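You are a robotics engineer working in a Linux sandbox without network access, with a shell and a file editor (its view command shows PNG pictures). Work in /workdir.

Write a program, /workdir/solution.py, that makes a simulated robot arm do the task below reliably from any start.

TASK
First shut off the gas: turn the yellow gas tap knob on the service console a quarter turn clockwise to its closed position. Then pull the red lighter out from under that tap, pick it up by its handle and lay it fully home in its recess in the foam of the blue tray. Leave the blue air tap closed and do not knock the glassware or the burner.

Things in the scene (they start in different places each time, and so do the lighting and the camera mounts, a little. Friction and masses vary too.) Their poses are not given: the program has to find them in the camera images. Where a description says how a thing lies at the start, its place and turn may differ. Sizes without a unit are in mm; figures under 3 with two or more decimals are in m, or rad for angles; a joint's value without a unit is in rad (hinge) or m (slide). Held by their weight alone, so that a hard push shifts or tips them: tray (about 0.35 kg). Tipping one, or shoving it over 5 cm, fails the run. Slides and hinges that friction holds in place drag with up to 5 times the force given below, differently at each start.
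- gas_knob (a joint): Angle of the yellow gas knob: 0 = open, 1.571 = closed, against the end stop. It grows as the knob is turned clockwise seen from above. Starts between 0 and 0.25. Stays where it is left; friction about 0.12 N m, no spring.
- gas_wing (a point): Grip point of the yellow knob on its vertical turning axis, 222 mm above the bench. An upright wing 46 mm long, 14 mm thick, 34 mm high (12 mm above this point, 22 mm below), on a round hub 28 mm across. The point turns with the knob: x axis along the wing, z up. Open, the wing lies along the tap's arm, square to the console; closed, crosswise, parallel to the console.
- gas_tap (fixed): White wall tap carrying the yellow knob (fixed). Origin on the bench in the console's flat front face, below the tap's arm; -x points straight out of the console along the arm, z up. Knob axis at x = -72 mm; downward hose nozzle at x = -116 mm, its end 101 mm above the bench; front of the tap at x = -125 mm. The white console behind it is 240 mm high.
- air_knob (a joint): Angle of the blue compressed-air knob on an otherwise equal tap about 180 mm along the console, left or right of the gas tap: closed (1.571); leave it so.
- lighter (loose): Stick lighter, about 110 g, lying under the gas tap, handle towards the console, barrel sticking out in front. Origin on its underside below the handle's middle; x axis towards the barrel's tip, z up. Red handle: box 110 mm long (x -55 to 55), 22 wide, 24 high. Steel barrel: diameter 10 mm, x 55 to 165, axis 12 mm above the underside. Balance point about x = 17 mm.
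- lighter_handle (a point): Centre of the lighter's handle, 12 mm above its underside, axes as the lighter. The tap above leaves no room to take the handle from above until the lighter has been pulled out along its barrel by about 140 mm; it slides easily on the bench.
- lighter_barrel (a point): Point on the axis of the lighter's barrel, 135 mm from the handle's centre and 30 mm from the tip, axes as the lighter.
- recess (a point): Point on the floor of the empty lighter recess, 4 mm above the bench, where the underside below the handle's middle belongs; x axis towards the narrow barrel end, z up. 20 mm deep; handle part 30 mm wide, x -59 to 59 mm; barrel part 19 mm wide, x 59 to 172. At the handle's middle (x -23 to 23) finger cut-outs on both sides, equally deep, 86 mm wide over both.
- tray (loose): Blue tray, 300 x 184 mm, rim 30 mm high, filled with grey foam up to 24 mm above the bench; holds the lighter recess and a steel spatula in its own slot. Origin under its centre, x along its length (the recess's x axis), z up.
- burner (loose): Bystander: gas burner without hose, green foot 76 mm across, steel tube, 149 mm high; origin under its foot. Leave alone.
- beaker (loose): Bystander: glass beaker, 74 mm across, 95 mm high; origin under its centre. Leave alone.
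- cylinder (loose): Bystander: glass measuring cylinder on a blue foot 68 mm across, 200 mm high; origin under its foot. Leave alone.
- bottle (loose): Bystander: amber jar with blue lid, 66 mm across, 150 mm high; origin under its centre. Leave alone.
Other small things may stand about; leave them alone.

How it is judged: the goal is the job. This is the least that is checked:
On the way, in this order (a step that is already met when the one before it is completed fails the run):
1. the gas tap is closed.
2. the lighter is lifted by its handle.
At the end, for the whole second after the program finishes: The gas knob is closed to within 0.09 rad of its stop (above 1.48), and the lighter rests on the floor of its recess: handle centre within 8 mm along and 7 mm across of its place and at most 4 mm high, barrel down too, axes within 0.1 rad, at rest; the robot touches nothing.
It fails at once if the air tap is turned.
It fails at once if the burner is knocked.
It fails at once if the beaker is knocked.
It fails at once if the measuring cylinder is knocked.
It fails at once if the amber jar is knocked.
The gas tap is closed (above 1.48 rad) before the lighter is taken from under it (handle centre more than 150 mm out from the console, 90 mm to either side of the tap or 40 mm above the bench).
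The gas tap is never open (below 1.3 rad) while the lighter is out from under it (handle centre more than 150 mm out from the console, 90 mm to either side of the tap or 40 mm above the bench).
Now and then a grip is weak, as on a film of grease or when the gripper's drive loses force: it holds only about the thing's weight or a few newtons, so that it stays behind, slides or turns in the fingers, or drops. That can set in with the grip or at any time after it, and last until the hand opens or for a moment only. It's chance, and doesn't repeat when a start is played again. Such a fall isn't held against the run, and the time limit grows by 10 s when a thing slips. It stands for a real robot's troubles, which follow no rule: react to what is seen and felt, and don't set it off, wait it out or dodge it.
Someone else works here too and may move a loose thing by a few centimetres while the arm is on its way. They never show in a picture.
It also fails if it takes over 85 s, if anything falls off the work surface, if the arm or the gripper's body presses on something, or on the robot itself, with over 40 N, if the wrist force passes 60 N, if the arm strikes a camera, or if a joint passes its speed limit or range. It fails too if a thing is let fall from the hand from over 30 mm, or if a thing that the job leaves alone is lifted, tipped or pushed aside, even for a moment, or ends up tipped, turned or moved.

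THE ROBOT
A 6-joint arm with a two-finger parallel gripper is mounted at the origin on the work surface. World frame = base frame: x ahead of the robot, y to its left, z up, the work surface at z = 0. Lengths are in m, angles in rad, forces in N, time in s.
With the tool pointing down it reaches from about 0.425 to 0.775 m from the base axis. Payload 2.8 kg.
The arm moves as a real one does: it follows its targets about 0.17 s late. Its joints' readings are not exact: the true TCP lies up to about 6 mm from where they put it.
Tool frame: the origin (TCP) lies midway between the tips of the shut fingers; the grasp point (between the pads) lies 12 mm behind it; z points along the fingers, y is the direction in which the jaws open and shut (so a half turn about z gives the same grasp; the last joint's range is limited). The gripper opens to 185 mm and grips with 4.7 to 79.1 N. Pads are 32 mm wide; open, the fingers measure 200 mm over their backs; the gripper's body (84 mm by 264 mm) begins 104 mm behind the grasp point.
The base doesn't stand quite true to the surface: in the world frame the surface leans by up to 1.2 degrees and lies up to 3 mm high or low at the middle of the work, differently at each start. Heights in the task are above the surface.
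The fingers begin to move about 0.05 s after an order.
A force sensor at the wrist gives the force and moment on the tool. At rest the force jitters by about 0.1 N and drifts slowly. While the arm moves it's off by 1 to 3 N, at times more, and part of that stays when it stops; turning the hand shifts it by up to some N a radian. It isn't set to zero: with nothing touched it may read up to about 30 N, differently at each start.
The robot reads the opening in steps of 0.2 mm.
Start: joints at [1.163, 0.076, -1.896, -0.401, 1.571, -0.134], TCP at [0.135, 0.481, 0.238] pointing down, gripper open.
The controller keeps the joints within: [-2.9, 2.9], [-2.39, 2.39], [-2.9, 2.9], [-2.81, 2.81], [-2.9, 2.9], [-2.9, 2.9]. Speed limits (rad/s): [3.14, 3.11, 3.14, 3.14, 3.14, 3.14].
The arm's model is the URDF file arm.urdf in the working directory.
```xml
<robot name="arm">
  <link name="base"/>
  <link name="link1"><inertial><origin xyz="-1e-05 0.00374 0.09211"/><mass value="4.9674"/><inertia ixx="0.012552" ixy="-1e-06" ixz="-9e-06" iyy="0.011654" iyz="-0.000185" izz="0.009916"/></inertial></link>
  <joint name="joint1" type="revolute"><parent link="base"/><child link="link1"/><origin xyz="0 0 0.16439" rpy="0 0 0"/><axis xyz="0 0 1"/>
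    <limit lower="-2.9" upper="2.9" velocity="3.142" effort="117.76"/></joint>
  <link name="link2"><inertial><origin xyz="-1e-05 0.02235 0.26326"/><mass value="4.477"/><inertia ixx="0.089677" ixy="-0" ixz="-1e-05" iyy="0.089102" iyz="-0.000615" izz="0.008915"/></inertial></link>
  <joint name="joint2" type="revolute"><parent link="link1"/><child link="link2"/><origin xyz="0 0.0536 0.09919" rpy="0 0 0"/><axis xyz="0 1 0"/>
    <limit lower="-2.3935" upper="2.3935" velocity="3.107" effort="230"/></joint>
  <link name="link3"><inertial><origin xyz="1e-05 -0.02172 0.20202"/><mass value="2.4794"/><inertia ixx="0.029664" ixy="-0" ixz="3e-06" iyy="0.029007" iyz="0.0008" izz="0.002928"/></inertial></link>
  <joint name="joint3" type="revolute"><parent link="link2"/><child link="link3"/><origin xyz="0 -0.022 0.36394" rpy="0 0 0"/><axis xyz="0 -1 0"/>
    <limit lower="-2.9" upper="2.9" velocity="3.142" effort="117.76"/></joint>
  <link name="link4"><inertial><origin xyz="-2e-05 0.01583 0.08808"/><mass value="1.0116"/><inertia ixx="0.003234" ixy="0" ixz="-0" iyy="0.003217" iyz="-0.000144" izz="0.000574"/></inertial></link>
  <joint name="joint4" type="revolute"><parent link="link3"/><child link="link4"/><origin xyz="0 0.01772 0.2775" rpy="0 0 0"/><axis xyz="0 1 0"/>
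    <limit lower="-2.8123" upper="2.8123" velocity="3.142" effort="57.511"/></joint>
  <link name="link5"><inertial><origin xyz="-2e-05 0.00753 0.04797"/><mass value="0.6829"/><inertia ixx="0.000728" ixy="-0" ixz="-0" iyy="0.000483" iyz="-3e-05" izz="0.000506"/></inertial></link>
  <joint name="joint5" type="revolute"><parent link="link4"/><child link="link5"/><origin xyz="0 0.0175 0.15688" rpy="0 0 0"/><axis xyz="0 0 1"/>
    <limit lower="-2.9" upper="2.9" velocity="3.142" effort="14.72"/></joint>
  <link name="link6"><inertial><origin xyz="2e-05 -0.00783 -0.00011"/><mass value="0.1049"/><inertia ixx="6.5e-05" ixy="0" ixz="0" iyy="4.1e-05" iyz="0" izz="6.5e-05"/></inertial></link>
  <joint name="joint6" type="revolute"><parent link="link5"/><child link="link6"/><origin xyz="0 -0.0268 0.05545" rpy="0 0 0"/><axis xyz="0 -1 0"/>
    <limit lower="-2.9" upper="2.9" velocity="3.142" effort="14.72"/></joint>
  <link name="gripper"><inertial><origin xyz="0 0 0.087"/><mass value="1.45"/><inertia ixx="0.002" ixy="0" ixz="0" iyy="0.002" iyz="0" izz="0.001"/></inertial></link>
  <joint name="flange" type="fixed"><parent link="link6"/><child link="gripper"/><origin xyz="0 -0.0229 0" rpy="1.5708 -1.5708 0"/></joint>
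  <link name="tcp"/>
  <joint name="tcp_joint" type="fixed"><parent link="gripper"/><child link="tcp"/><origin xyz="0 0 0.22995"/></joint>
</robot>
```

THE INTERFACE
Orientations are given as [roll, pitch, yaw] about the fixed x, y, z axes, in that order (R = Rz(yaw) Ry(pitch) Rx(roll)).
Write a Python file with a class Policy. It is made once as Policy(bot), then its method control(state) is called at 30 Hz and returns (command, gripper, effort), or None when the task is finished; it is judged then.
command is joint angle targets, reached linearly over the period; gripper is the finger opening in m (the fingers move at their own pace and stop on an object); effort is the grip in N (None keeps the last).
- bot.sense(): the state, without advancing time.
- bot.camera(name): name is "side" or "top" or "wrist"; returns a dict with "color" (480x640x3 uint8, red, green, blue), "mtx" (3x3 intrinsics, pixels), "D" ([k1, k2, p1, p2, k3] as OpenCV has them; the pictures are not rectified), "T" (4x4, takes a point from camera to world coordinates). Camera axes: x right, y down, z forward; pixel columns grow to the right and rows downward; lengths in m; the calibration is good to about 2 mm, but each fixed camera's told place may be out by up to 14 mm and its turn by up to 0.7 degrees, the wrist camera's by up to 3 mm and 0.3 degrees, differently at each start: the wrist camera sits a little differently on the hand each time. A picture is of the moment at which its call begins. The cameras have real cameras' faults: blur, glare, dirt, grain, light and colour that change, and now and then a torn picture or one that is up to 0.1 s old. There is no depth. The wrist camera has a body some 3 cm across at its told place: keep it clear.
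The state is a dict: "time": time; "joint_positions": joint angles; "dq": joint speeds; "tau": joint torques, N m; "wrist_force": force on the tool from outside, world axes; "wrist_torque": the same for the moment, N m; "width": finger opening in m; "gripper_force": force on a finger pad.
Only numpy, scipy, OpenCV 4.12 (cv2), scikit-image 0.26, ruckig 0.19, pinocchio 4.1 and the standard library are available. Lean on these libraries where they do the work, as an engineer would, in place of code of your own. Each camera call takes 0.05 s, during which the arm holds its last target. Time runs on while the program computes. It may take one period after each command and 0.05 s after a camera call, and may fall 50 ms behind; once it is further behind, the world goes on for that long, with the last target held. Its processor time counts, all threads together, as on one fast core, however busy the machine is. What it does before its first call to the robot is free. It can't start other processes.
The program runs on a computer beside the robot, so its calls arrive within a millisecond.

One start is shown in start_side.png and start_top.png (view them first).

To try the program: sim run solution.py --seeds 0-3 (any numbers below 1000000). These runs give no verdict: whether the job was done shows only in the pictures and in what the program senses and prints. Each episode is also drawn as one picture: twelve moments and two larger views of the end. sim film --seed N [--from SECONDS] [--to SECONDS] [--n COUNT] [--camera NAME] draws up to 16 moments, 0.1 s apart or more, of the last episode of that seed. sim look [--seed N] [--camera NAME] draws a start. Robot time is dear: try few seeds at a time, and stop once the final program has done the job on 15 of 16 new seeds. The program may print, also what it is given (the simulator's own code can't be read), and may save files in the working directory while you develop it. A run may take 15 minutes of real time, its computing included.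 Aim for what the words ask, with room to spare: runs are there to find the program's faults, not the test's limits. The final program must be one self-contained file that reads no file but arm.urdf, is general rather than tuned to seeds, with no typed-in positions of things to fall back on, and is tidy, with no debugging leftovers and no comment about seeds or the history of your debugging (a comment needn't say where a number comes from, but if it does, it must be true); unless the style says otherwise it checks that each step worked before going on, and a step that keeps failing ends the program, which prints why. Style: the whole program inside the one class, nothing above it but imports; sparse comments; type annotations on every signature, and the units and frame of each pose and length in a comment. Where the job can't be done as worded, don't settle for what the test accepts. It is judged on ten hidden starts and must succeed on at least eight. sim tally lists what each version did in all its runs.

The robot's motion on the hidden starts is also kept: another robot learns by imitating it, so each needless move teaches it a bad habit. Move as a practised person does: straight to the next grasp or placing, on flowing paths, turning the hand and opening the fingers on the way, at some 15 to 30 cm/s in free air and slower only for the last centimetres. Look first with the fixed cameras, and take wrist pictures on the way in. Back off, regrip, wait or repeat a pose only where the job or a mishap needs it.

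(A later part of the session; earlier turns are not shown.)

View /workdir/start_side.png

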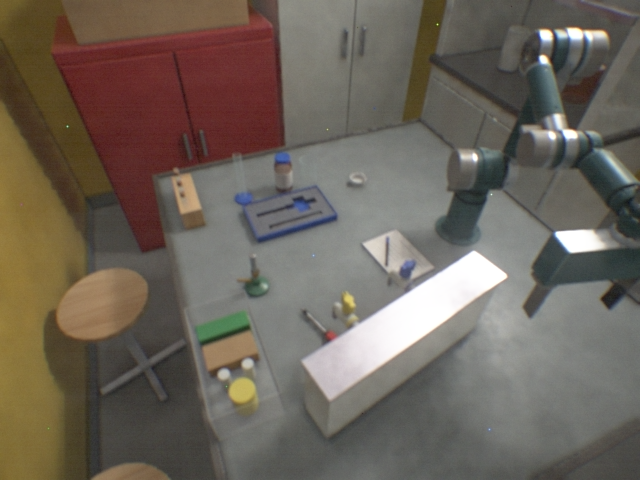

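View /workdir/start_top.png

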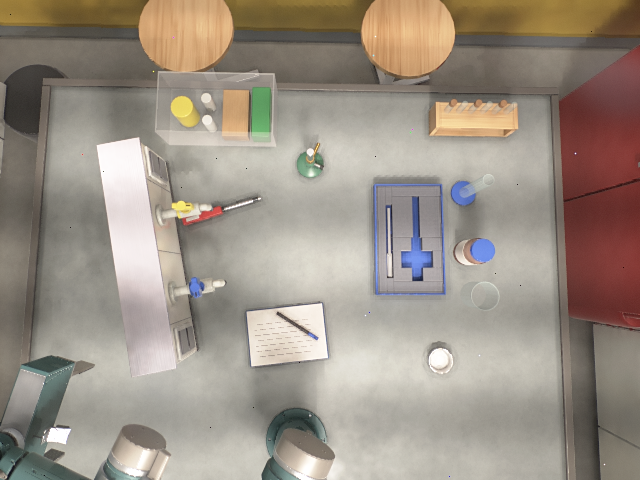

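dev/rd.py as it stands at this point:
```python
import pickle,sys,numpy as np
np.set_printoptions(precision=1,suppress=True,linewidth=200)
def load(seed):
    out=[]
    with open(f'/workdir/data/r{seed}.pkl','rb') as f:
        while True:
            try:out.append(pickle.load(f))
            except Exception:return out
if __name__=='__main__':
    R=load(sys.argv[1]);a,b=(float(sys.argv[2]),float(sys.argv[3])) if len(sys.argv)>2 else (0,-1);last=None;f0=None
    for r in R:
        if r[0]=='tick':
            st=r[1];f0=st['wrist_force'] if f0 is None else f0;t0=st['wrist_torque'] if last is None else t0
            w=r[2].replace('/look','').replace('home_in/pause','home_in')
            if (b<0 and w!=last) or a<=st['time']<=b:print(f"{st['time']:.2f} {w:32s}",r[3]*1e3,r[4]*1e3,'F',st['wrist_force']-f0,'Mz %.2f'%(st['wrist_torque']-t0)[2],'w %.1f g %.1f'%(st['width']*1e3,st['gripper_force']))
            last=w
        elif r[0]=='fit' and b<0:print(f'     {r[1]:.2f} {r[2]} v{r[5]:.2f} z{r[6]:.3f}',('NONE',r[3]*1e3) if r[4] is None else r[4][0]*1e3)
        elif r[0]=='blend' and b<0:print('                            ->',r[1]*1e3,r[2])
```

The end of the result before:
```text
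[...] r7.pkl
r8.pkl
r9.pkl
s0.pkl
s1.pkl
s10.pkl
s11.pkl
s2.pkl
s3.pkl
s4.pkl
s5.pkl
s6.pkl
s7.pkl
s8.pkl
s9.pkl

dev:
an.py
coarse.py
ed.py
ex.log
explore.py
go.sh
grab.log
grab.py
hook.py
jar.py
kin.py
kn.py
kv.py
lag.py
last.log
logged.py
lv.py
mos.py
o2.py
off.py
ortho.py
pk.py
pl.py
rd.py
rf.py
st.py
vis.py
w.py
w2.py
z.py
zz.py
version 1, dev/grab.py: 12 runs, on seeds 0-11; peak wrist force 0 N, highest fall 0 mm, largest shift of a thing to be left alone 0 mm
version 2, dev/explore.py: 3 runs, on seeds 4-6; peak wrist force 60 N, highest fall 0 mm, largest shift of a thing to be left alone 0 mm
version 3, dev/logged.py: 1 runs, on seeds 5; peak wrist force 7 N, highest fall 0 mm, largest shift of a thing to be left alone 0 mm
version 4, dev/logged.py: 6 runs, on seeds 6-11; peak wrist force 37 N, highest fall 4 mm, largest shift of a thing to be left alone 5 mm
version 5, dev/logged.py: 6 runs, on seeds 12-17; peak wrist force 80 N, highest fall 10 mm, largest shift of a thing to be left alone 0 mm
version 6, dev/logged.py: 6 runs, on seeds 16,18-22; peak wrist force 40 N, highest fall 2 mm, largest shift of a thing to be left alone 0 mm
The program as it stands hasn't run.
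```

```bash
cd /workdir && sim --help; sim tally --help; cat dev/last.log; ls pics | head -80; cat dev/zz.py dev/pk.py dev/ed.py
```

```text
usage: sim [-h] {run,look,film,tally} ...

positional arguments:
  {run,look,film,tally}

options:
  -h, --help            show this help message and exit
usage: sim tally [-h] [program]

positional arguments:
  program

options:
  -h, --help  show this help message and exit
seed 18: ran (19.6 s, 0.05 s of it while the program computed)
  peaks (forces smoothed over 0.04 s; joint_speed as a share of its limit): {'wrist_N': 11.07, 'joint_speed': 0.55}; upsets: ['tray was moved 35 mm at 15.5 s']
  printed:
    /workdir/data/run_1799223501591369803.pkl
    Done: the gas is off and the lighter is home.
seed 19: ran (22.51 s, 0.07 s of it while the program computed)
  peaks (forces smoothed over 0.04 s; joint_speed as a share of its limit): {'wrist_N': 18.56, 'joint_speed': 0.58}
  printed:
    /workdir/data/run_1799223502290658057.pkl
    The lighter fell; looking for it again.
    Done: the gas is off and the lighter is home.
seed 20: ran (19.55 s, 0.07 s of it while the program computed)
  peaks (forces smoothed over 0.04 s; joint_speed as a share of its limit): {'wrist_N': 15.13, 'joint_speed': 0.51}; upsets: ['tray was moved 26 mm at 11.7 s']
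  printed:
    /workdir/data/run_1799223501463287005.pkl
    Done: the gas is off and the lighter is home.
seed 21: ran (20.82 s, 0.07 s of it while the program computed)
  peaks (forces smoothed over 0.04 s; joint_speed as a share of its limit): {'wrist_N': 39.89, 'joint_speed': 0.47}
  printed:
    /workdir/data/run_1799223502624222098.pkl
    Done: the gas is off and the lighter is home.
seed 22: ran (30.78 s, 0.05 s of it while the program computed)
  peaks (forces smoothed over 0.04 s; joint_speed as a share of its limit): {'wrist_N': 40.4, 'joint_speed': 0.49}
  printed:
    /workdir/data/run_1799223616054773296.pkl
    The gas knob did not follow the fingers; gripping it again.
    The lighter fell; looking for it again.
    Done: the gas is off and the lighter is home.
seed 18 drawn, picture: /workdir/pics/film_34_18.png
seed 19 drawn, picture: /workdir/pics/film_34_19.png
seed 20 drawn, picture: /workdir/pics/film_34_20.png
seed 21 drawn, picture: /workdir/pics/film_34_21.png
seed 22 drawn, picture: /workdir/pics/film_34_22.png
5 run
a.png
b.png
film_15_4.png
film_15_5.png
film_15_6.png
film_16_5.png
film_22_10.png
film_22_11.png
film_22_6.png
film_22_7.png
film_22_8.png
film_22_9.png
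film_28_12.png
film_28_13.png
film_28_14.png
film_28_15.png
film_28_16.png
film_28_17.png
film_29_16.png
film_34_18.png
film_34_19.png
film_34_20.png
film_34_21.png
film_34_22.png
look_1.png
look_2.png
m_side0.png
m_side1.png
m_top0.png
m_top1.png
part_0_5.png
part_1_5.png
from rd import *
for s in sys.argv[1:]:
    R=load(s);w='';o={}
    for r in R:
        if r[0]=='pic':w=r[4].split('/')[0]
        if r[0]=='fit' and r[2]=='lighter':o.setdefault(w,[]).append(np.nan if r[4] is None else r[4][0][2]*1e3)
    g=[r for r in R if r[0]=='tick' and r[2]=='pull_out/await_grip'][-1]
    print(s,{k:np.array(v).round(1).tolist() for k,v in o.items()},'TCP at barrel %.1f'%(g[4][2]*1e3))
from rd import *
for s in sys.argv[1:]:
    T=[r for r in load(s) if r[0]=='tick'];f0=T[0][1]['wrist_force'];d={}
    for r in T:
        k=r[2].split('/')[0]+('/turn' if 'turn' in r[2] else '');f=r[1]['wrist_force']-f0
        if np.linalg.norm(f)>d.get(k,(0,))[0]:d[k]=(np.linalg.norm(f).round(1),round(r[1]['time'],2),f)
    print(s,{k:'%.0f@%.2f %s'%v for k,v in d.items() if v[0]>6})
s=open('/workdir/solution.py').read()
def rep(a,b):
    global s
    assert s.count(a)==1,(s.count(a),a)
    s=s.replace(a,b)
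def between(a,b,new):
    global s
    i=s.index(a);j=s.index(b,i);s=s[:i]+new+s[j:]
def save():open('/workdir/solution.py','w').write(s)
```

```bash
cd /workdir && python dev/pk.py 6 7 8 9 10 11; grep -l "seed 6: " /tmp/bash_jobs.*/*/stdout | xargs -r grep -h -A6 "^seed \(6\|7\|8\|9\|10\|11\): " | cut -c1-260 | head -90
```

```text
6 {'shut_gas': '14@6.51 [10.4  2.7 -8.8]', 'shut_gas/turn': '23@5.74 [-14.6  -6.5  16. ]'}
7 {'shut_gas': '14@5.88 [ 8.5  6.9 -8.4]', 'shut_gas/turn': '31@5.08 [-19.2  -9.1  22.4]'}
8 {'shut_gas': '8@6.82 [ 6.3 -3.8  2. ]', 'shut_gas/turn': '12@5.95 [10.8 -0.6 -5.5]', 'pull_out': '7@11.28 [1.7 4.7 4.3]', 'stow': '41@29.52 [-9.8  8.1 38.7]'}
9 {'shut_gas': '9@6.40 [ 1.9 -4.8  7.5]', 'shut_gas/turn': '15@5.73 [13.9 -2.8  5.1]'}
10 {'shut_gas': '8@5.53 [4.4 6.5 1.1]', 'shut_gas/turn': '34@3.40 [ 29.7   5.5 -15.2]', 'stow': '8@42.25 [-1.7  0.3  8.1]'}
11 {'shut_gas': '6@6.27 [ 0.5 -5.1  3.5]', 'shut_gas/turn': '10@4.83 [ 8.6  1.8 -4.1]', 'pull_out': '7@10.30 [1.9 1.7 7. ]'}
```

```bash
cd /workdir && python dev/rd.py 8 | grep -v "^      " | cut -c1-170 | head -90
```

View /workdir/pics/film_22_8.png

```text
     0.00 tray v0.00 z0.238 [ 560.8 -128.4    4.    -0.    -0.  -139.6]
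     0.00 other v0.00 z0.238 [  134.1   480.9   237.5 -3141.3     1.9  1297. ]
0.00 shut_gas/until                   [ 135.   480.9  237.7 1297. ] [ 135.   480.9  237.7 1297. ] F [0. 0. 0.] Mz 0.00 w 184.6 g 0.0
1.87 shut_gas/home_in                 [ 427.   333.2  283.7 1464.5] [ 372.2  361.1  285.5 1434.6] F [-0.4  1.6 -0.1] Mz -0.00 w 55.0 g 0.0
     1.90 other v0.27 z0.285 ('NONE', array([ 554. ,  295.9,  222. ,    0. ,   -0. , 1997.6]))
     2.08 other v0.26 z0.285 ('NONE', array([ 551. ,  295.9,  222. ,    0. ,   -0. , 1947.6]))
     2.27 other v0.27 z0.285 ('NONE', array([ 566. ,  277.9,  222. ,    0. ,   -0. , 1847.6]))
     2.45 other v0.26 z0.285 [ 571.1  272.3  221.9    2.9   -4.9 1658.5]
     2.63 other v0.18 z0.285 ('NONE', array([ 571.1,  272.3,  221.9,    0.7,   -1.1, 1657. ]))
     2.82 other v0.04 z0.284 ('NONE', array([ 574.1,  272.3,  221.9,    0.7,   -1.1, 1657. ]))
     3.00 other v0.03 z0.284 [ 572.2  273.7  221.9   16.3   -0.2 1644.7]
     3.18 other v0.01 z0.283 ('NONE', array([ 571.9,  272.7,  221.5,    4. ,   -0.3, 1650.6]))
     3.37 other v0.03 z0.282 [ 572.1  273.5  221.5    8.2   -2.7 1640.4]
     3.55 other v0.09 z0.270 [ 572.4  273.3  221.    -0.7   -6.  1654.6]
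     3.73 other v0.09 z0.252 ('NONE', array([ 575. ,  272.8,  220.7,    3.6,   -1.4, 1549.5]))
3.88 shut_gas/until                   [ 572.   272.8  221.1 1649.5] [ 571.9  272.8  238.3 1649.6] F [ 1.6 -1.1 -0.3] Mz 0.00 w 55.0 g 0.0
4.35 shut_gas/turn_knob               [ 572.   272.8  211.7 1649.5] [ 572.   272.8  212.2 1649.6] F [ 0.4  0.2 -0. ] Mz 0.01 w 55.0 g 0.0
6.78 shut_gas/pause                   [572.5 272.7 212.   46.8] [572.8 271.9 212.1  55.9] F [ 6.2 -3.6  2.2] Mz 1.26 w 14.6 g 31.3
6.92 shut_gas/until                   [572.5 272.7 212.   46.8] [572.4 272.6 211.8  48.4] F [-0.6  1.8  0.4] Mz -0.03 w 23.7 g 0.0
7.28 pull_out/travel                  [572.5 272.7 250.1  46.6] [570.4 272.3 217.6  47.5] F [ 0.4  1.3 -2.9] Mz -0.01 w 49.9 g 0.0
8.18 pull_out/home_in                 [ 582.1  186.5  260.5 -959.6] [ 579.   214.8  260.5 -655.5] F [-2.3  0.9 -0.2] Mz -0.00 w 49.9 g 0.0
     8.22 lighter v0.12 z0.260 [  572.    267.5   -11.1    -2.      1.2 -1490.9]
     8.40 lighter v0.11 z0.260 [  573.3   268.5    -8.3    -1.5     1.5 -1491.2]
     8.58 lighter v0.17 z0.244 [  574.1   269.1    -5.8    -1.4     1.5 -1486.2]
     8.77 lighter v0.26 z0.204 [  574.6   269.2    -5.     -2.7     1.4 -1480.8]
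     8.95 lighter v0.26 z0.154 [  575.1   269.4    -5.6    -2.9     1.7 -1478.3]
     9.13 lighter v0.25 z0.105 [  575.4   269.2    -4.7    -2.7     0.5 -1477.4]
     9.32 lighter v0.15 z0.065 [  575.3   269.3    -4.7    -3.3     0.3 -1475.9]
9.47 pull_out/land                    [  585.6   144.     26.5 -1481.6] [  586.1   146.4    47.1 -1480.2] F [ 0.7  2.7 -1.5] Mz 0.02 w 49.9 g 0.0
10.13 pull_out                         [  585.7   144.1     1.2 -1481. ] [  585.8   144.1     1.8 -1481.4] F [ 1.   2.7 -0.1] Mz 0.01 w 49.9 g 0.0
     10.17 tray v0.00 z0.002 [ 560.9 -115.5    4.    -0.    -0.  -139.7]
10.17 pull_out/await_grip              [  585.7   144.1     1.2 -1481. ] [  585.9   144.1     1.8 -1481.3] F [0.8 2.7 0.1] Mz 0.03 w 49.9 g 0.0
10.48 pull_out                         [  585.8   144.1     1.2 -1480.9] [  586.    144.1     1.5 -1481.2] F [0.9 2.2 0.4] Mz 0.02 w 9.6 g 15.0
11.85 pull_out/pause                   [ 686.9   41.2    2.2 -881. ] [ 684.9   41.9    1.  -887.9] F [0.4 2.7 0.2] Mz -0.01 w 9.6 g 15.0
11.95 take_handle/travel/until         [ 686.9   41.2    2.2 -881. ] [ 685.7   41.7    1.3 -883.1] F [0.5 2.4 0.1] Mz 0.00 w 13.7 g 0.0
12.25 take_handle/home_in              [ 686.7   41.4   31.3 -881. ] [ 684.4   41.7    2.6 -880.8] F [ 0.1  1.9 -1.3] Mz -0.00 w 54.1 g 0.0
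     12.28 lighter v0.09 z0.005 ('NONE', array([ 579.5,   91.3,   -4.7,   -2.4,    0.7, -631. ]))
     12.47 lighter v0.13 z0.030 ('NONE', array([  618.2,   132.1,    -4.7,    -2.4,     0.7, -1031. ]))
     12.65 lighter v0.18 z0.043 ('NONE', array([  615.2,   138.1,    -4.7,    -2.4,     0.7, -1031. ]))
     12.83 lighter v0.25 z0.042 [ 605.9  138.5   -3.5   -2.1    1.3 -888.7]
     13.02 lighter v0.19 z0.042 [ 605.6  138.3   -2.1    4.3   18.  -887. ]
     13.20 lighter v0.06 z0.042 [ 605.8  137.8   -4.9   -2.9   -0.4 -888.9]
     13.38 lighter v0.01 z0.042 [ 606.2  138.    -5.1   -3.1   -2.5 -891.1]
     13.57 lighter v0.10 z0.031 [ 605.9  137.7   -4.9   -0.2    3.9 -889.5]
13.72 take_handle/land                 [ 606.8  137.     3.5 -889. ] [ 606.6  136.7   15.4 -888.9] F [-0.4  2.9 -1. ] Mz 0.01 w 55.0 g 0.0
14.05 take_handle                      [ 606.8  137.     1.9 -889.1] [ 606.7  137.     2.3 -889. ] F [ 0.   2.6 -0.3] Mz -0.00 w 55.0 g 0.0
     14.08 tray v0.00 z0.002 [ 569.9 -102.5    4.    -0.    -0.1 -139.6]
14.08 take_handle/await_grip           [ 606.8  137.     1.9 -889.1] [ 606.8  137.     2.3 -888.9] F [ 0.   2.8 -0.2] Mz 0.02 w 55.0 g 0.0
14.37 stow/until                       [ 606.8  137.     1.9 -889.1] [ 607.1  137.1    2.3 -888.9] F [-0.1  2.5  1.3] Mz -0.01 w 21.9 g 15.0
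14.73 stow/pause                       [ 606.8  136.9   43.7 -888.9] [ 603.9  136.8    9.  -889. ] F [ 0.6  2.9 -2.8] Mz 0.02 w 21.9 g 15.0
14.93 stow                             [ 604.2  119.6   61.  -834.8] [ 603.3  136.7   39.4 -888.2] F [ 0.4  2.2 -0.6] Mz 0.00 w 21.9 g 15.0
     14.97 load v0.14 z0.044 [ -3.3  -0.4  -6.2   0.7 -77.6 -14. ]
14.97 stow/pause                       [ 602.4  107.8   61.  -797.8] [ 603.5  136.7   44.3 -883.5] F [0.8 3.8 0.5] Mz -0.00 w 21.9 g 15.0
15.22 stow                             [ 593.6   49.2   61.  -614.4] [ 601.9  108.4   60.  -779.3] F [-0.   4.2 -3. ] Mz -0.01 w 21.9 g 15.0
     15.25 load v0.24 z0.060 [ -3.3  -0.2  -6.3   0.7 -52.5  -8.4]
15.25 stow/home_in                     [ 591.3   33.6   61.  -565.7] [ 600.2  100.7   59.7 -756.2] F [ 0.4  3.4 -2.3] Mz -0.01 w 21.9 g 15.0
     15.33 load v0.26 z0.059 [-1.5 -0.4 -6.4  0.6 13.6  0.4]
     15.33 tray v0.26 z0.059 [ 569.5 -100.1    4.6    8.9    9.9 -141. ]
     15.52 load v0.27 z0.060 [ -3.9  -0.7  -6.2   0.1 -74.2  -6.8]
     15.52 tray v0.27 z0.060 [ 569.9 -100.1    5.2   11.1   15.5 -143.6]
     15.70 load v0.27 z0.060 [-1.3 -0.  -6.3  0.2 15.  -3.9]
     15.70 tray v0.27 z0.060 ('NONE', array([ 572.7, -106.3,    4.8,    5.9,    8. ,  -91.8]))
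     15.88 load v0.22 z0.060 [-1.2 -0.6 -6.4  0.4 11.3  7.6]
     15.88 tray v0.22 z0.060 [ 570.9 -101.8    4.1   -4.6    6.3 -141. ]
     16.07 load v0.09 z0.060 ('NONE', array([  -3.3,    0. ,   -6. ,    0. , -100. ,    0. ]))
     16.07 tray v0.09 z0.060 [ 588.5 -104.6    4.1   -3.3    7.9 -140.5]
     16.25 load v0.09 z0.050 ('NONE', array([ 0.8,  0. , -6. ,  0. , 75. ,  0. ]))
     16.25 tray v0.09 z0.050 [ 570.9 -102.3    3.7    7.8    6.3 -138.9]
16.40 stow/recover_load/until          [ 572.3 -102.    18.3 -138.4] [ 572.2 -100.4   34.4 -137.7] F [-0.3  1.2 -1.3] Mz -0.03 w 21.9 g 15.0
18.40 stow/recover_load/land           [ 606.8  136.9   61.  -889. ] [ 604.2  125.5   57.1 -861.7] F [ 1.2  3.  -0.5] Mz 0.01 w 21.9 g 15.0
19.37 stow/recover_load/land/pause     [ 608.1  137.3   18.8 -888.5] [ 608.1  137.3   15.8 -888.5] F [ 2.6  3.4 10.4] Mz 0.14 w 22.1 g 6.0
19.57 stow/recover_load/search_lighter/pause [ 608.1  137.3   18.8 -888.5] [ 605.7  137.    12.  -888.6] F [ 0.5  2.9 -2.5] Mz 0.05 w 21.9 g 6.0
19.70 stow/recover_load/search_lighter/until [ 608.1  137.3   18.9 -888.5] [ 605.4  136.9   15.  -888.6] F [-0.   3.3  0.5] Mz -0.00 w 30.8 g 0.0
20.70 stow/recover_load/search_lighter [ 608.1  137.3  140.  -888.5] [ 608.7  137.4  139.3 -888.6] F [0.5 2.4 0.4] Mz 0.01 w 69.9 g 0.0
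     20.73 lighter v0.01 z0.139 [ 607.6  138.8    2.2   -1.  -120.5 -828.1]
20.73 take_handle/home_in              [ 608.1  137.3  139.8 -887.4] [ 608.3  137.4  139.2 -888.6] F [0.2 2.5 0.1] Mz 0.01 w 69.9 g 0.0
     20.82 lighter v0.00 z0.139 [ 607.7  138.7    2.4   -1.4 -121.  -829.1]
     21.00 lighter v0.01 z0.139 [ 607.8  139.     2.1   -0.1 -118.4 -813.9]
     21.18 lighter v0.18 z0.125 [ 607.6  138.6    2.    -3.1 -124.5 -834.2]
     21.37 lighter v0.24 z0.083 [ 607.8  139.2    0.5   -0.8 -115.2 -817.1]
     21.55 lighter v0.16 z0.043 [ 608.4  137.6   -0.9   -4.6 -135.  -837.7]
21.70 take_handle/land                 [ 608.   138.5    9.5 -825.8] [ 609.5  138.1   24.7 -826.7] F [-0.6  2.5 -0.5] Mz 0.00 w 55.0 g 0.0
22.03 take_handle                      [ 608.1  138.3    7.9 -827.3] [ 608.6  138.3    9.2 -826. ] F [ 0.5  2.4 -0.1] Mz 0.01 w 55.0 g 0.0
     22.07 tray v0.00 z0.009 ('NONE', array([ 567.6, -102.2,    4.4,    3.5,    7.6, -438.2]))
22.07 take_handle/await_grip           [ 608.1  138.3    7.9 -827.3] [ 608.6  138.4    9.  -825.8] F [ 0.4  2.3 -0.2] Mz 0.01 w 55.0 g 0.0
22.35 stow/until                       [ 608.1  138.3    7.9 -827.3] [ 608.3  138.5    8.3 -826.2] F [0.4 2.3 1.5] Mz 0.00 w 21.9 g 15.0
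22.72 stow/pause                       [ 608.1  138.3   47.8 -827.1] [ 605.   138.2   14.7 -826.9] F [ 0.6  2.4 -2.6] Mz 0.00 w 21.9 g 15.0
22.92 stow                             [ 605.5  121.    61.4 -777.7] [ 605.   138.2   43.6 -826.5] F [ 0.1  3.1 -0.1] Mz -0.01 w 21.9 g 15.0
     22.95 load v0.12 z0.048 [  -0.4   -0.4   -6.4    0.4 -117.6   -1.2]
22.95 stow/pause                       [ 603.7  109.2   61.4 -743.8] [ 605.2  138.1   47.9 -821.9] F [ 1.2  3.3 -0.4] Mz 0.00 w 21.9 g 15.0
```

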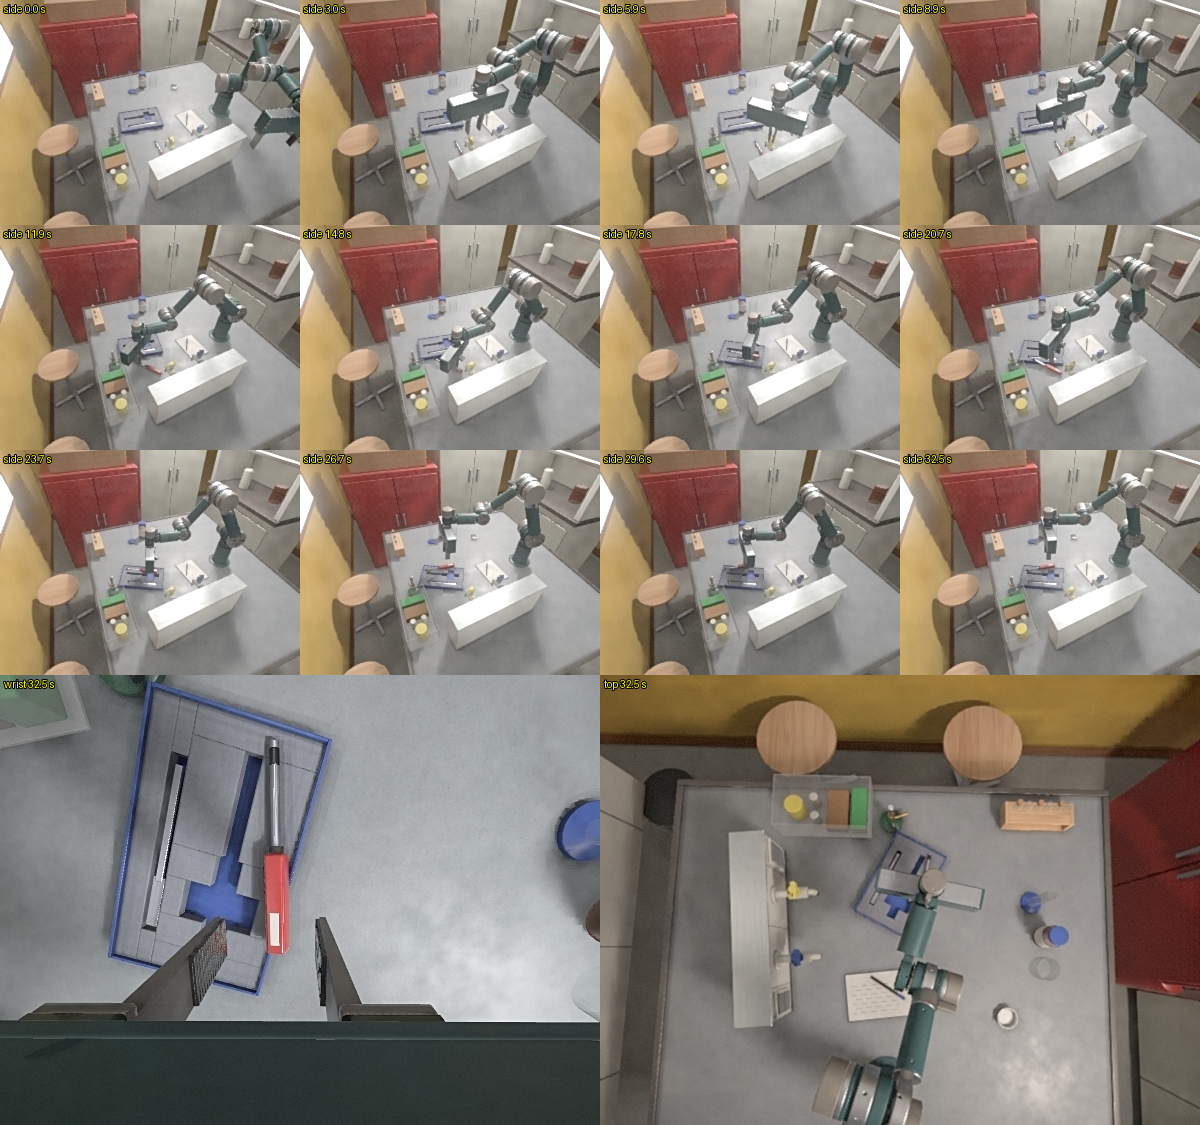

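```bash
cd /workdir && python dev/rd.py 8 | grep -v "^          " | cut -c1-170 | sed -n '90,170p'; python dev/rd.py 22 | grep -v "^          " | cut -c1-170 | sed -n '60,170p'
```

```text
22.95 stow/pause                       [ 603.7  109.2   61.4 -743.8] [ 605.2  138.1   47.9 -821.9] F [ 1.2  3.3 -0.4] Mz 0.00 w 21.9 g 15.0
23.20 stow                             [ 594.8   50.6   61.4 -576.1] [ 603.3  109.7   60.7 -726.1] F [-0.2  4.1 -1.3] Mz -0.00 w 21.9 g 15.0
     23.23 load v0.24 z0.060 [  -0.7   -0.5   -6.2    0.3 -110.4   -0.2]
23.23 stow/home_in                     [ 592.4   35.    61.4 -531.5] [ 601.8  102.1   60.4 -705. ] F [-0.8  2.9 -0.4] Mz -0.01 w 21.9 g 15.0
     23.32 load v0.26 z0.060 [  -0.7   -0.    -6.2    0.1 -112.1   -3.7]
     23.32 tray v0.26 z0.060 ('NONE', array([ 513.6,  -81.2,    4.4,    3.5,    7.6, -438.2]))
     23.50 load v0.27 z0.060 [  -0.8    0.1   -6.2    0.3 -109.5   -4. ]
     23.50 tray v0.27 z0.060 ('NONE', array([ 585.6,  -42.2,    4.4,    3.5,    7.6, -388.2]))
     23.68 load v0.28 z0.060 ('NONE', array([   3.7,    0. ,   -6. ,    0. , -100. ,    0. ]))
     23.68 tray v0.28 z0.060 ('NONE', array([ 567.6, -105.2,    4.4,    3.5,    7.6, -438.2]))
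     23.87 load v0.23 z0.060 [  -0.8    0.4   -6.     0.2 -102.8   -4.5]
     23.87 tray v0.23 z0.060 ('NONE', array([ 564.6, -102.2,    4.4,    3.5,    7.6, -438.2]))
     24.05 load v0.09 z0.061 [  -0.8   -0.2   -6.2    0.3 -108.3   -0.7]
     24.05 tray v0.09 z0.061 ('NONE', array([ 591.6,  -42.2,    4.4,    3.5,    7.6, -388.2]))
     24.23 load v0.10 z0.050 [  -0.8   -0.1   -6.2    0.1 -108.2   -0.9]
     24.23 tray v0.10 z0.050 ('NONE', array([ 585.6,  -42.2,    4.4,    3.5,    7.6, -388.2]))
24.38 stow/land                        [ 571.4 -102.4   18.4 -138.2] [ 571.9 -101.1   34.8 -137.5] F [-0.8  0.9  7.8] Mz 0.00 w 21.9 g 15.0
24.45 stow/land/pause                  [ 573.6 -101.6   33.6 -137.3] [ 573.6 -101.6   30.6 -137.3] F [-6.4  6.3 26.6] Mz 0.12 w 21.9 g 15.0
24.65 stow/pause                       [ 573.6 -101.6   33.6 -137.3] [ 572.6 -101.3   27.7 -137.1] F [1. 1. 3.] Mz -0.01 w 21.9 g 15.0
24.85 stow/until                       [ 573.6 -101.6   33.7 -137.3] [ 571.1 -100.8   29.6 -137.1] F [-0.8  1.8  0.3] Mz -0.02 w 40.7 g 0.0
25.62 stow/is_home                     [ 573.6 -101.6  113.6 -137.3] [ 575.1 -102.   109.8 -137.1] F [-0.5  2.3  1.2] Mz -0.02 w 45.1 g 0.0
     25.65 lighter v0.04 z0.112 ('NONE', array([564.2, -99.3,   4.4,   3.5,   7.6,  11.8]))
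     25.73 lighter v0.01 z0.113 ('NONE', array([ 564.2, -101.3,    4.4,    3.5,    7.6,   61.8]))
     25.82 lighter v0.01 z0.113 ('NONE', array([564.2, -99.3,   4.4,   3.5,   7.6,  11.8]))
25.82 stow/search_lighter/pause        [ 573.6 -101.6  113.6 -137.3] [ 573.3 -101.7  112.5 -137.1] F [-0.4  1.8 -0.1] Mz -0.03 w 45.1 g 0.0
26.00 stow/search_lighter/until        [ 573.6 -101.6  113.7 -137.3] [ 573.2 -101.7  112.6 -137.1] F [-0.3  1.9  0. ] Mz -0.01 w 53.9 g 0.0
26.63 stow/search_lighter              [ 573.6 -101.6  140.  -137.3] [ 574.4 -102.1  140.2 -137.6] F [-0.1  1.5  0.2] Mz -0.02 w 69.9 g 0.0
     26.67 lighter v0.01 z0.140 [ 567.3  -94.3   22.9  -24.7   14.3 -182.4]
26.67 take_handle/home_in              [ 573.5 -101.5  139.8 -138.4] [ 574.1 -102.   140.2 -137.6] F [-0.3  2.3  0.2] Mz -0.01 w 69.9 g 0.0
     26.75 lighter v0.01 z0.140 [ 567.4  -94.4   22.5  -32.2   12.1 -182.9]
     26.93 lighter v0.02 z0.140 [ 567.2  -94.3   22.4  -36.    13.3 -182.5]
     27.12 lighter v0.16 z0.126 [ 567.3  -94.4   22.1  -36.7   17.7 -182. ]
     27.30 lighter v0.19 z0.090 [ 567.   -94.5   23.2  -40.5   18.3 -181.1]
     27.48 lighter v0.11 z0.061 [ 566.8  -94.2   23.6  -42.3   19.8 -181.7]
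27.63 take_handle/land                 [ 568.3  -94.4   30.5 -181.9] [ 570.7  -95.6   46.3 -183.9] F [-0.9  1.9  0.3] Mz -0.00 w 55.0 g 0.0
27.97 take_handle                      [ 568.3  -94.3   28.9 -181.9] [ 568.7  -94.5   30.1 -183. ] F [-0.5  1.7 -0. ] Mz 0.00 w 55.0 g 0.0
     28.00 tray v0.00 z0.030 ('NONE', array([ 543.6,  -42.2,    4.4,    3.5,    7.6, -238.2]))
28.00 take_handle/await_grip           [ 568.3  -94.3   28.9 -181.9] [ 568.7  -94.5   30.  -182.9] F [-0.5  1.8  0.1] Mz -0.01 w 55.0 g 0.0
28.25 stow/until                       [ 568.3  -94.3   29.  -181.9] [ 568.6  -94.4   29.4 -182.8] F [-0.3  2.   0.1] Mz 0.00 w 26.1 g 15.0
28.52 stow/home_in                     [ 568.4  -94.5   51.9 -180.7] [ 567.7  -94.1   29.7 -182.3] F [ 0.6  2.1 -2.5] Mz -0.00 w 26.1 g 15.0
     28.55 load v0.05 z0.030 [-0.5  1.1 -5.9 -0.8 55.5 -4.2]
     28.55 tray v0.05 z0.030 ('NONE', array([ 594.6,  -42.2,    4.4,    3.5,    7.6, -388.2]))
     28.73 load v0.13 z0.048 [-1.1  0.1 -6.  -1.3 41.9 -4.1]
     28.73 tray v0.13 z0.048 ('NONE', array([ 594.6,  -42.2,    4.4,    3.5,    7.6, -388.2]))
     28.92 load v0.03 z0.059 ('NONE', array([  3.1,   0. ,  -6. ,   0. , 100. ,   0. ]))
     28.92 tray v0.03 z0.059 ('NONE', array([ 591.6,  -42.2,    4.4,    3.5,    7.6, -388.2]))
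     29.10 load v0.08 z0.050 ('NONE', array([  2.6,   0. ,  -6. ,   0. , 125. ,   0. ]))
     29.10 tray v0.08 z0.050 ('NONE', array([ 591.6,  -42.2,    4.4,    3.5,    7.6, -388.2]))
29.25 stow/recover_load/until          [ 571.5 -102.8   18.4 -138.3] [ 573.1 -103.    35.5 -138. ] F [-0.8  1.5 -1.1] Mz -0.03 w 26.1 g 15.0
29.95 stow/recover_load/land           [ 568.3  -94.4   61.3 -181.8] [ 566.7  -97.7   49.5 -175.8] F [-1.4  2.  -0.3] Mz -0.02 w 21.9 g 15.0
30.88 stow/recover_load/search_lighter/pause [ 568.3  -94.3   32.9 -181.9] [ 568.4  -94.5   33.4 -181.8] F [-0.5  1.9 -1.3] Mz -0.04 w 21.9 g 6.0
31.02 stow/recover_load/search_lighter/until [ 568.3  -94.3   33.  -181.9] [ 568.8  -94.6   33.6 -181.8] F [-0.9  0.3 -0.2] Mz 0.01 w 30.8 g 0.0
31.95 stow/recover_load/search_lighter [ 568.3  -94.3  140.  -181.9] [ 567.1  -94.   135.5 -181.8] F [-0.2  2.2  0.2] Mz -0.02 w 69.9 g 0.0
     31.98 lighter v0.02 z0.136 ('NONE', array([561.8, -86.4,  10. ,   0. ,   0. , -82.1]))
     32.12 lighter v0.01 z0.137 ('NONE', array([558.8, -86.4,  10. ,   0. ,   0. , -82.1]))
     32.26 lighter v0.01 z0.139 ('NONE', array([558.8, -86.4,  10. ,   0. ,   0. , -82.1]))
     32.34 lighter v0.01 z0.139 [ 534.8   -2.1   -0.3  -25.1  -55.9 -480.3]
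32.34 take_handle/home_in              [ 568.2  -94.1  139.8 -182.5] [ 567.8  -94.3  139.1 -181.8] F [0.  1.9 0. ] Mz -0.02 w 69.9 g 0.0
22.58 stow                             [  567.6   258.     62.1 -1217.4] [  564.6   274.5    43.7 -1266.4] F [0.5 1.6 2.2] Mz -0.85 w 1.0 g 0.0
     22.62 load v0.12 z0.048 [ -2.5  -0.6  -5.4  -0.  265.9   0.7]
22.62 stow/recover_load/search_lighter/pause [  567.9   247.8    62.1 -1186.6] [  564.7   274.5    48.3 -1261.7] F [-0.2  2.3  1.5] Mz -0.86 w 0.5 g 0.0
22.87 stow/recover_load/search_lighter/until [  568.2   235.1    62.1 -1148. ] [  566.9   251.8    61.3 -1182.5] F [ 0.2 -0.6  0.9] Mz -0.85 w 20.9 g 0.0
23.63 stow/recover_load/search_lighter [  568.2   235.1   120.  -1148. ] [  567.4   235.8   117.8 -1146.4] F [-0.1  1.   0.7] Mz -0.83 w 55.0 g 0.0
     23.67 lighter v0.01 z0.118 [  563.6   275.     -5.9    -9.9   -21.3 -1263.6]
23.67 take_handle/home_in              [  568.2   235.3   119.8 -1148.6] [  567.4   235.6   118.3 -1146.6] F [-0.2  0.3  0.4] Mz -0.85 w 55.0 g 0.0
     23.80 lighter v0.00 z0.118 [  563.6   275.1    -6.3   -13.4   -29.2 -1265.7]
     23.98 lighter v0.01 z0.119 [  563.6   275.1    -6.3   -13.3   -29.3 -1264.6]
     24.17 lighter v0.19 z0.105 [  563.6   275.3    -6.7   -13.4   -29.8 -1261.6]
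     24.35 lighter v0.22 z0.068 [  563.5   275.5    -7.4   -11.9   -29.3 -1264.9]
     24.53 lighter v0.13 z0.033 [  563.5   275.     -9.6   -14.    -37.  -1267.3]
24.68 take_handle/land                 [  563.9   274.3     0.7 -1264.6] [  567.7   272.7    17.4 -1266.3] F [-0.4 -0.   0.4] Mz -0.83 w 55.0 g 0.0
25.02 take_handle                      [  563.9   274.2    -1.1 -1265.2] [  564.5   274.      0.2 -1265.4] F [0.2 0.3 0.3] Mz -0.84 w 45.1 g 0.0
     25.05 tray v0.00 z0.000 [ 576.3 -115.5    4.    -0.1    0.   -81.8]
25.05 take_handle/await_grip           [  563.9   274.2    -1.1 -1265.2] [  564.4   274.1     0.1 -1265.3] F [0.1 0.4 0.4] Mz -0.84 w 45.1 g 0.0
25.27 stow/until                       [  563.9   274.2    -1.  -1265.2] [  564.3   274.4    -0.3 -1265.1] F [-0.3 -0.1  1.8] Mz -0.86 w 21.9 g 24.9
25.67 stow/pause                       [  563.9   274.2    47.3 -1265.1] [  560.9   273.2    10.4 -1265.1] F [-0.5  0.5 -3.2] Mz -0.84 w 21.9 g 24.9
25.87 stow                             [  564.5   256.7    62.  -1212. ] [  560.8   273.2    42.6 -1264.6] F [ 0.6  0.  -0.1] Mz -0.85 w 21.9 g 24.9
     25.90 load v0.13 z0.047 [-1.1  0.9 -6.  -0.  -6.1  4. ]
25.90 stow/pause                       [  564.9   244.7    62.  -1175.8] [  560.9   273.2    47.3 -1260. ] F [ 0.8  1.3 -0. ] Mz -0.86 w 21.9 g 24.9
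26.15 stow                             [ 566.9  185.5   62.  -995.9] [  563.7   245.2    60.8 -1157.2] F [0.4 3.2 0.7] Mz -0.84 w 21.9 g 24.9
     26.18 load v0.24 z0.061 [-1.1  0.9 -6.  -0.  -5.7  5.4]
26.18 stow/pause                       [ 567.5  169.7   62.  -948.1] [  563.7   237.4    60.5 -1134.5] F [ 1.1  2.4 -0.4] Mz -0.83 w 21.9 g 24.9
26.43 stow                             [ 569.6  109.    62.  -763.8] [ 566.2  172.4   60.6 -942.1] F [ 2.3 -0.4 -2.6] Mz -0.82 w 21.9 g 24.9
     26.47 load v0.27 z0.061 [-1.   0.8 -6.1  0.  -2.6  9.7]
26.47 stow/pause                       [ 570.1   93.3   62.  -716. ] [ 566.6  163.4   60.6 -915. ] F [ 1.  -0.9 -2.5] Mz -0.81 w 21.9 g 24.9
26.72 stow                             [ 572.2   32.6   62.  -531.7] [ 569.2   96.2   60.6 -711.1] F [2.  0.5 0.1] Mz -0.79 w 21.9 g 24.9
     26.75 load v0.27 z0.061 [-0.8  0.6 -6.1  0.1  1.3 11. ]
26.75 stow/home_in                     [ 572.8   16.8   62.  -483.9] [ 569.5   87.1   60.6 -683.6] F [ 2.5  1.8 -1.9] Mz -0.79 w 21.9 g 24.9
     26.83 load v0.27 z0.061 [-0.8  0.6 -6.1  0.1  1.6 10.8]
     26.83 tray v0.27 z0.061 [ 576.1 -115.6    2.7    2.3   26.3  -80.4]
     27.02 load v0.28 z0.061 [-0.8  0.6 -6.1  0.1  0.8 10.5]
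     27.02 tray v0.28 z0.061 [ 580.4 -124.1    0.1  -16.5   43.9  -25.8]
     27.20 load v0.28 z0.061 [-0.7  0.7 -6.   0.1  4.8  8.7]
     27.20 tray v0.28 z0.061 [ 577.  -116.5    3.1  -24.8   16.9  -78. ]
     27.38 load v0.21 z0.061 [-0.8  0.8 -5.9 -0.   5.   3.4]
     27.38 tray v0.21 z0.061 [ 577.5 -117.1    3.2  -20.5   11.6  -76.9]
     27.57 load v0.09 z0.058 [-0.8  0.9 -5.9 -0.1  6.7  2.5]
     27.57 tray v0.09 z0.058 [ 577.6 -117.7    2.9   -3.3   11.   -75.6]
     27.75 load v0.08 z0.046 [-0.8  0.8 -5.9 -0.   7.2  4.1]
     27.75 tray v0.08 z0.046 [ 577.5 -117.8    2.8   -2.7   13.1  -74.9]
27.90 stow/land                        [ 578.2 -118.3   17.2  -73.9] [ 578.5 -116.4   33.7  -72.9] F [ 0.3 -0.2 -1.1] Mz -0.57 w 21.9 g 24.9
28.33 stow/pause                       [ 578.2 -118.4   10.5  -74. ] [ 578.5 -118.4   11.2  -74. ] F [-0.5  0.1 -1.1] Mz -0.58 w 22.1 g 10.0
28.53 stow/until                       [ 578.2 -118.4   10.5  -74. ] [ 578.9 -118.6   11.3  -74. ] F [0.1 0.2 0.3] Mz -0.57 w 40.7 g 0.0
29.30 stow/is_home                     [ 578.2 -118.4   90.5  -74. ] [ 576.9 -118.    82.8  -74.1] F [-0.4  0.5  0.4] Mz -0.57 w 45.1 g 0.0
     29.33 lighter v0.05 z0.085 [ 577.6 -117.3   -0.1  -11.6   10.8  -85.2]
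     29.33 tray v0.05 z0.085 [ 576.7 -117.5    2.7   -3.8   11.1  -75.7]
29.33 stow/until                       [ 578.2 -118.4   90.5  -74. ] [ 576.9 -118.    84.7  -74.1] F [-0.6  0.2  0.8] Mz -0.59 w 45.1 g 0.0
```

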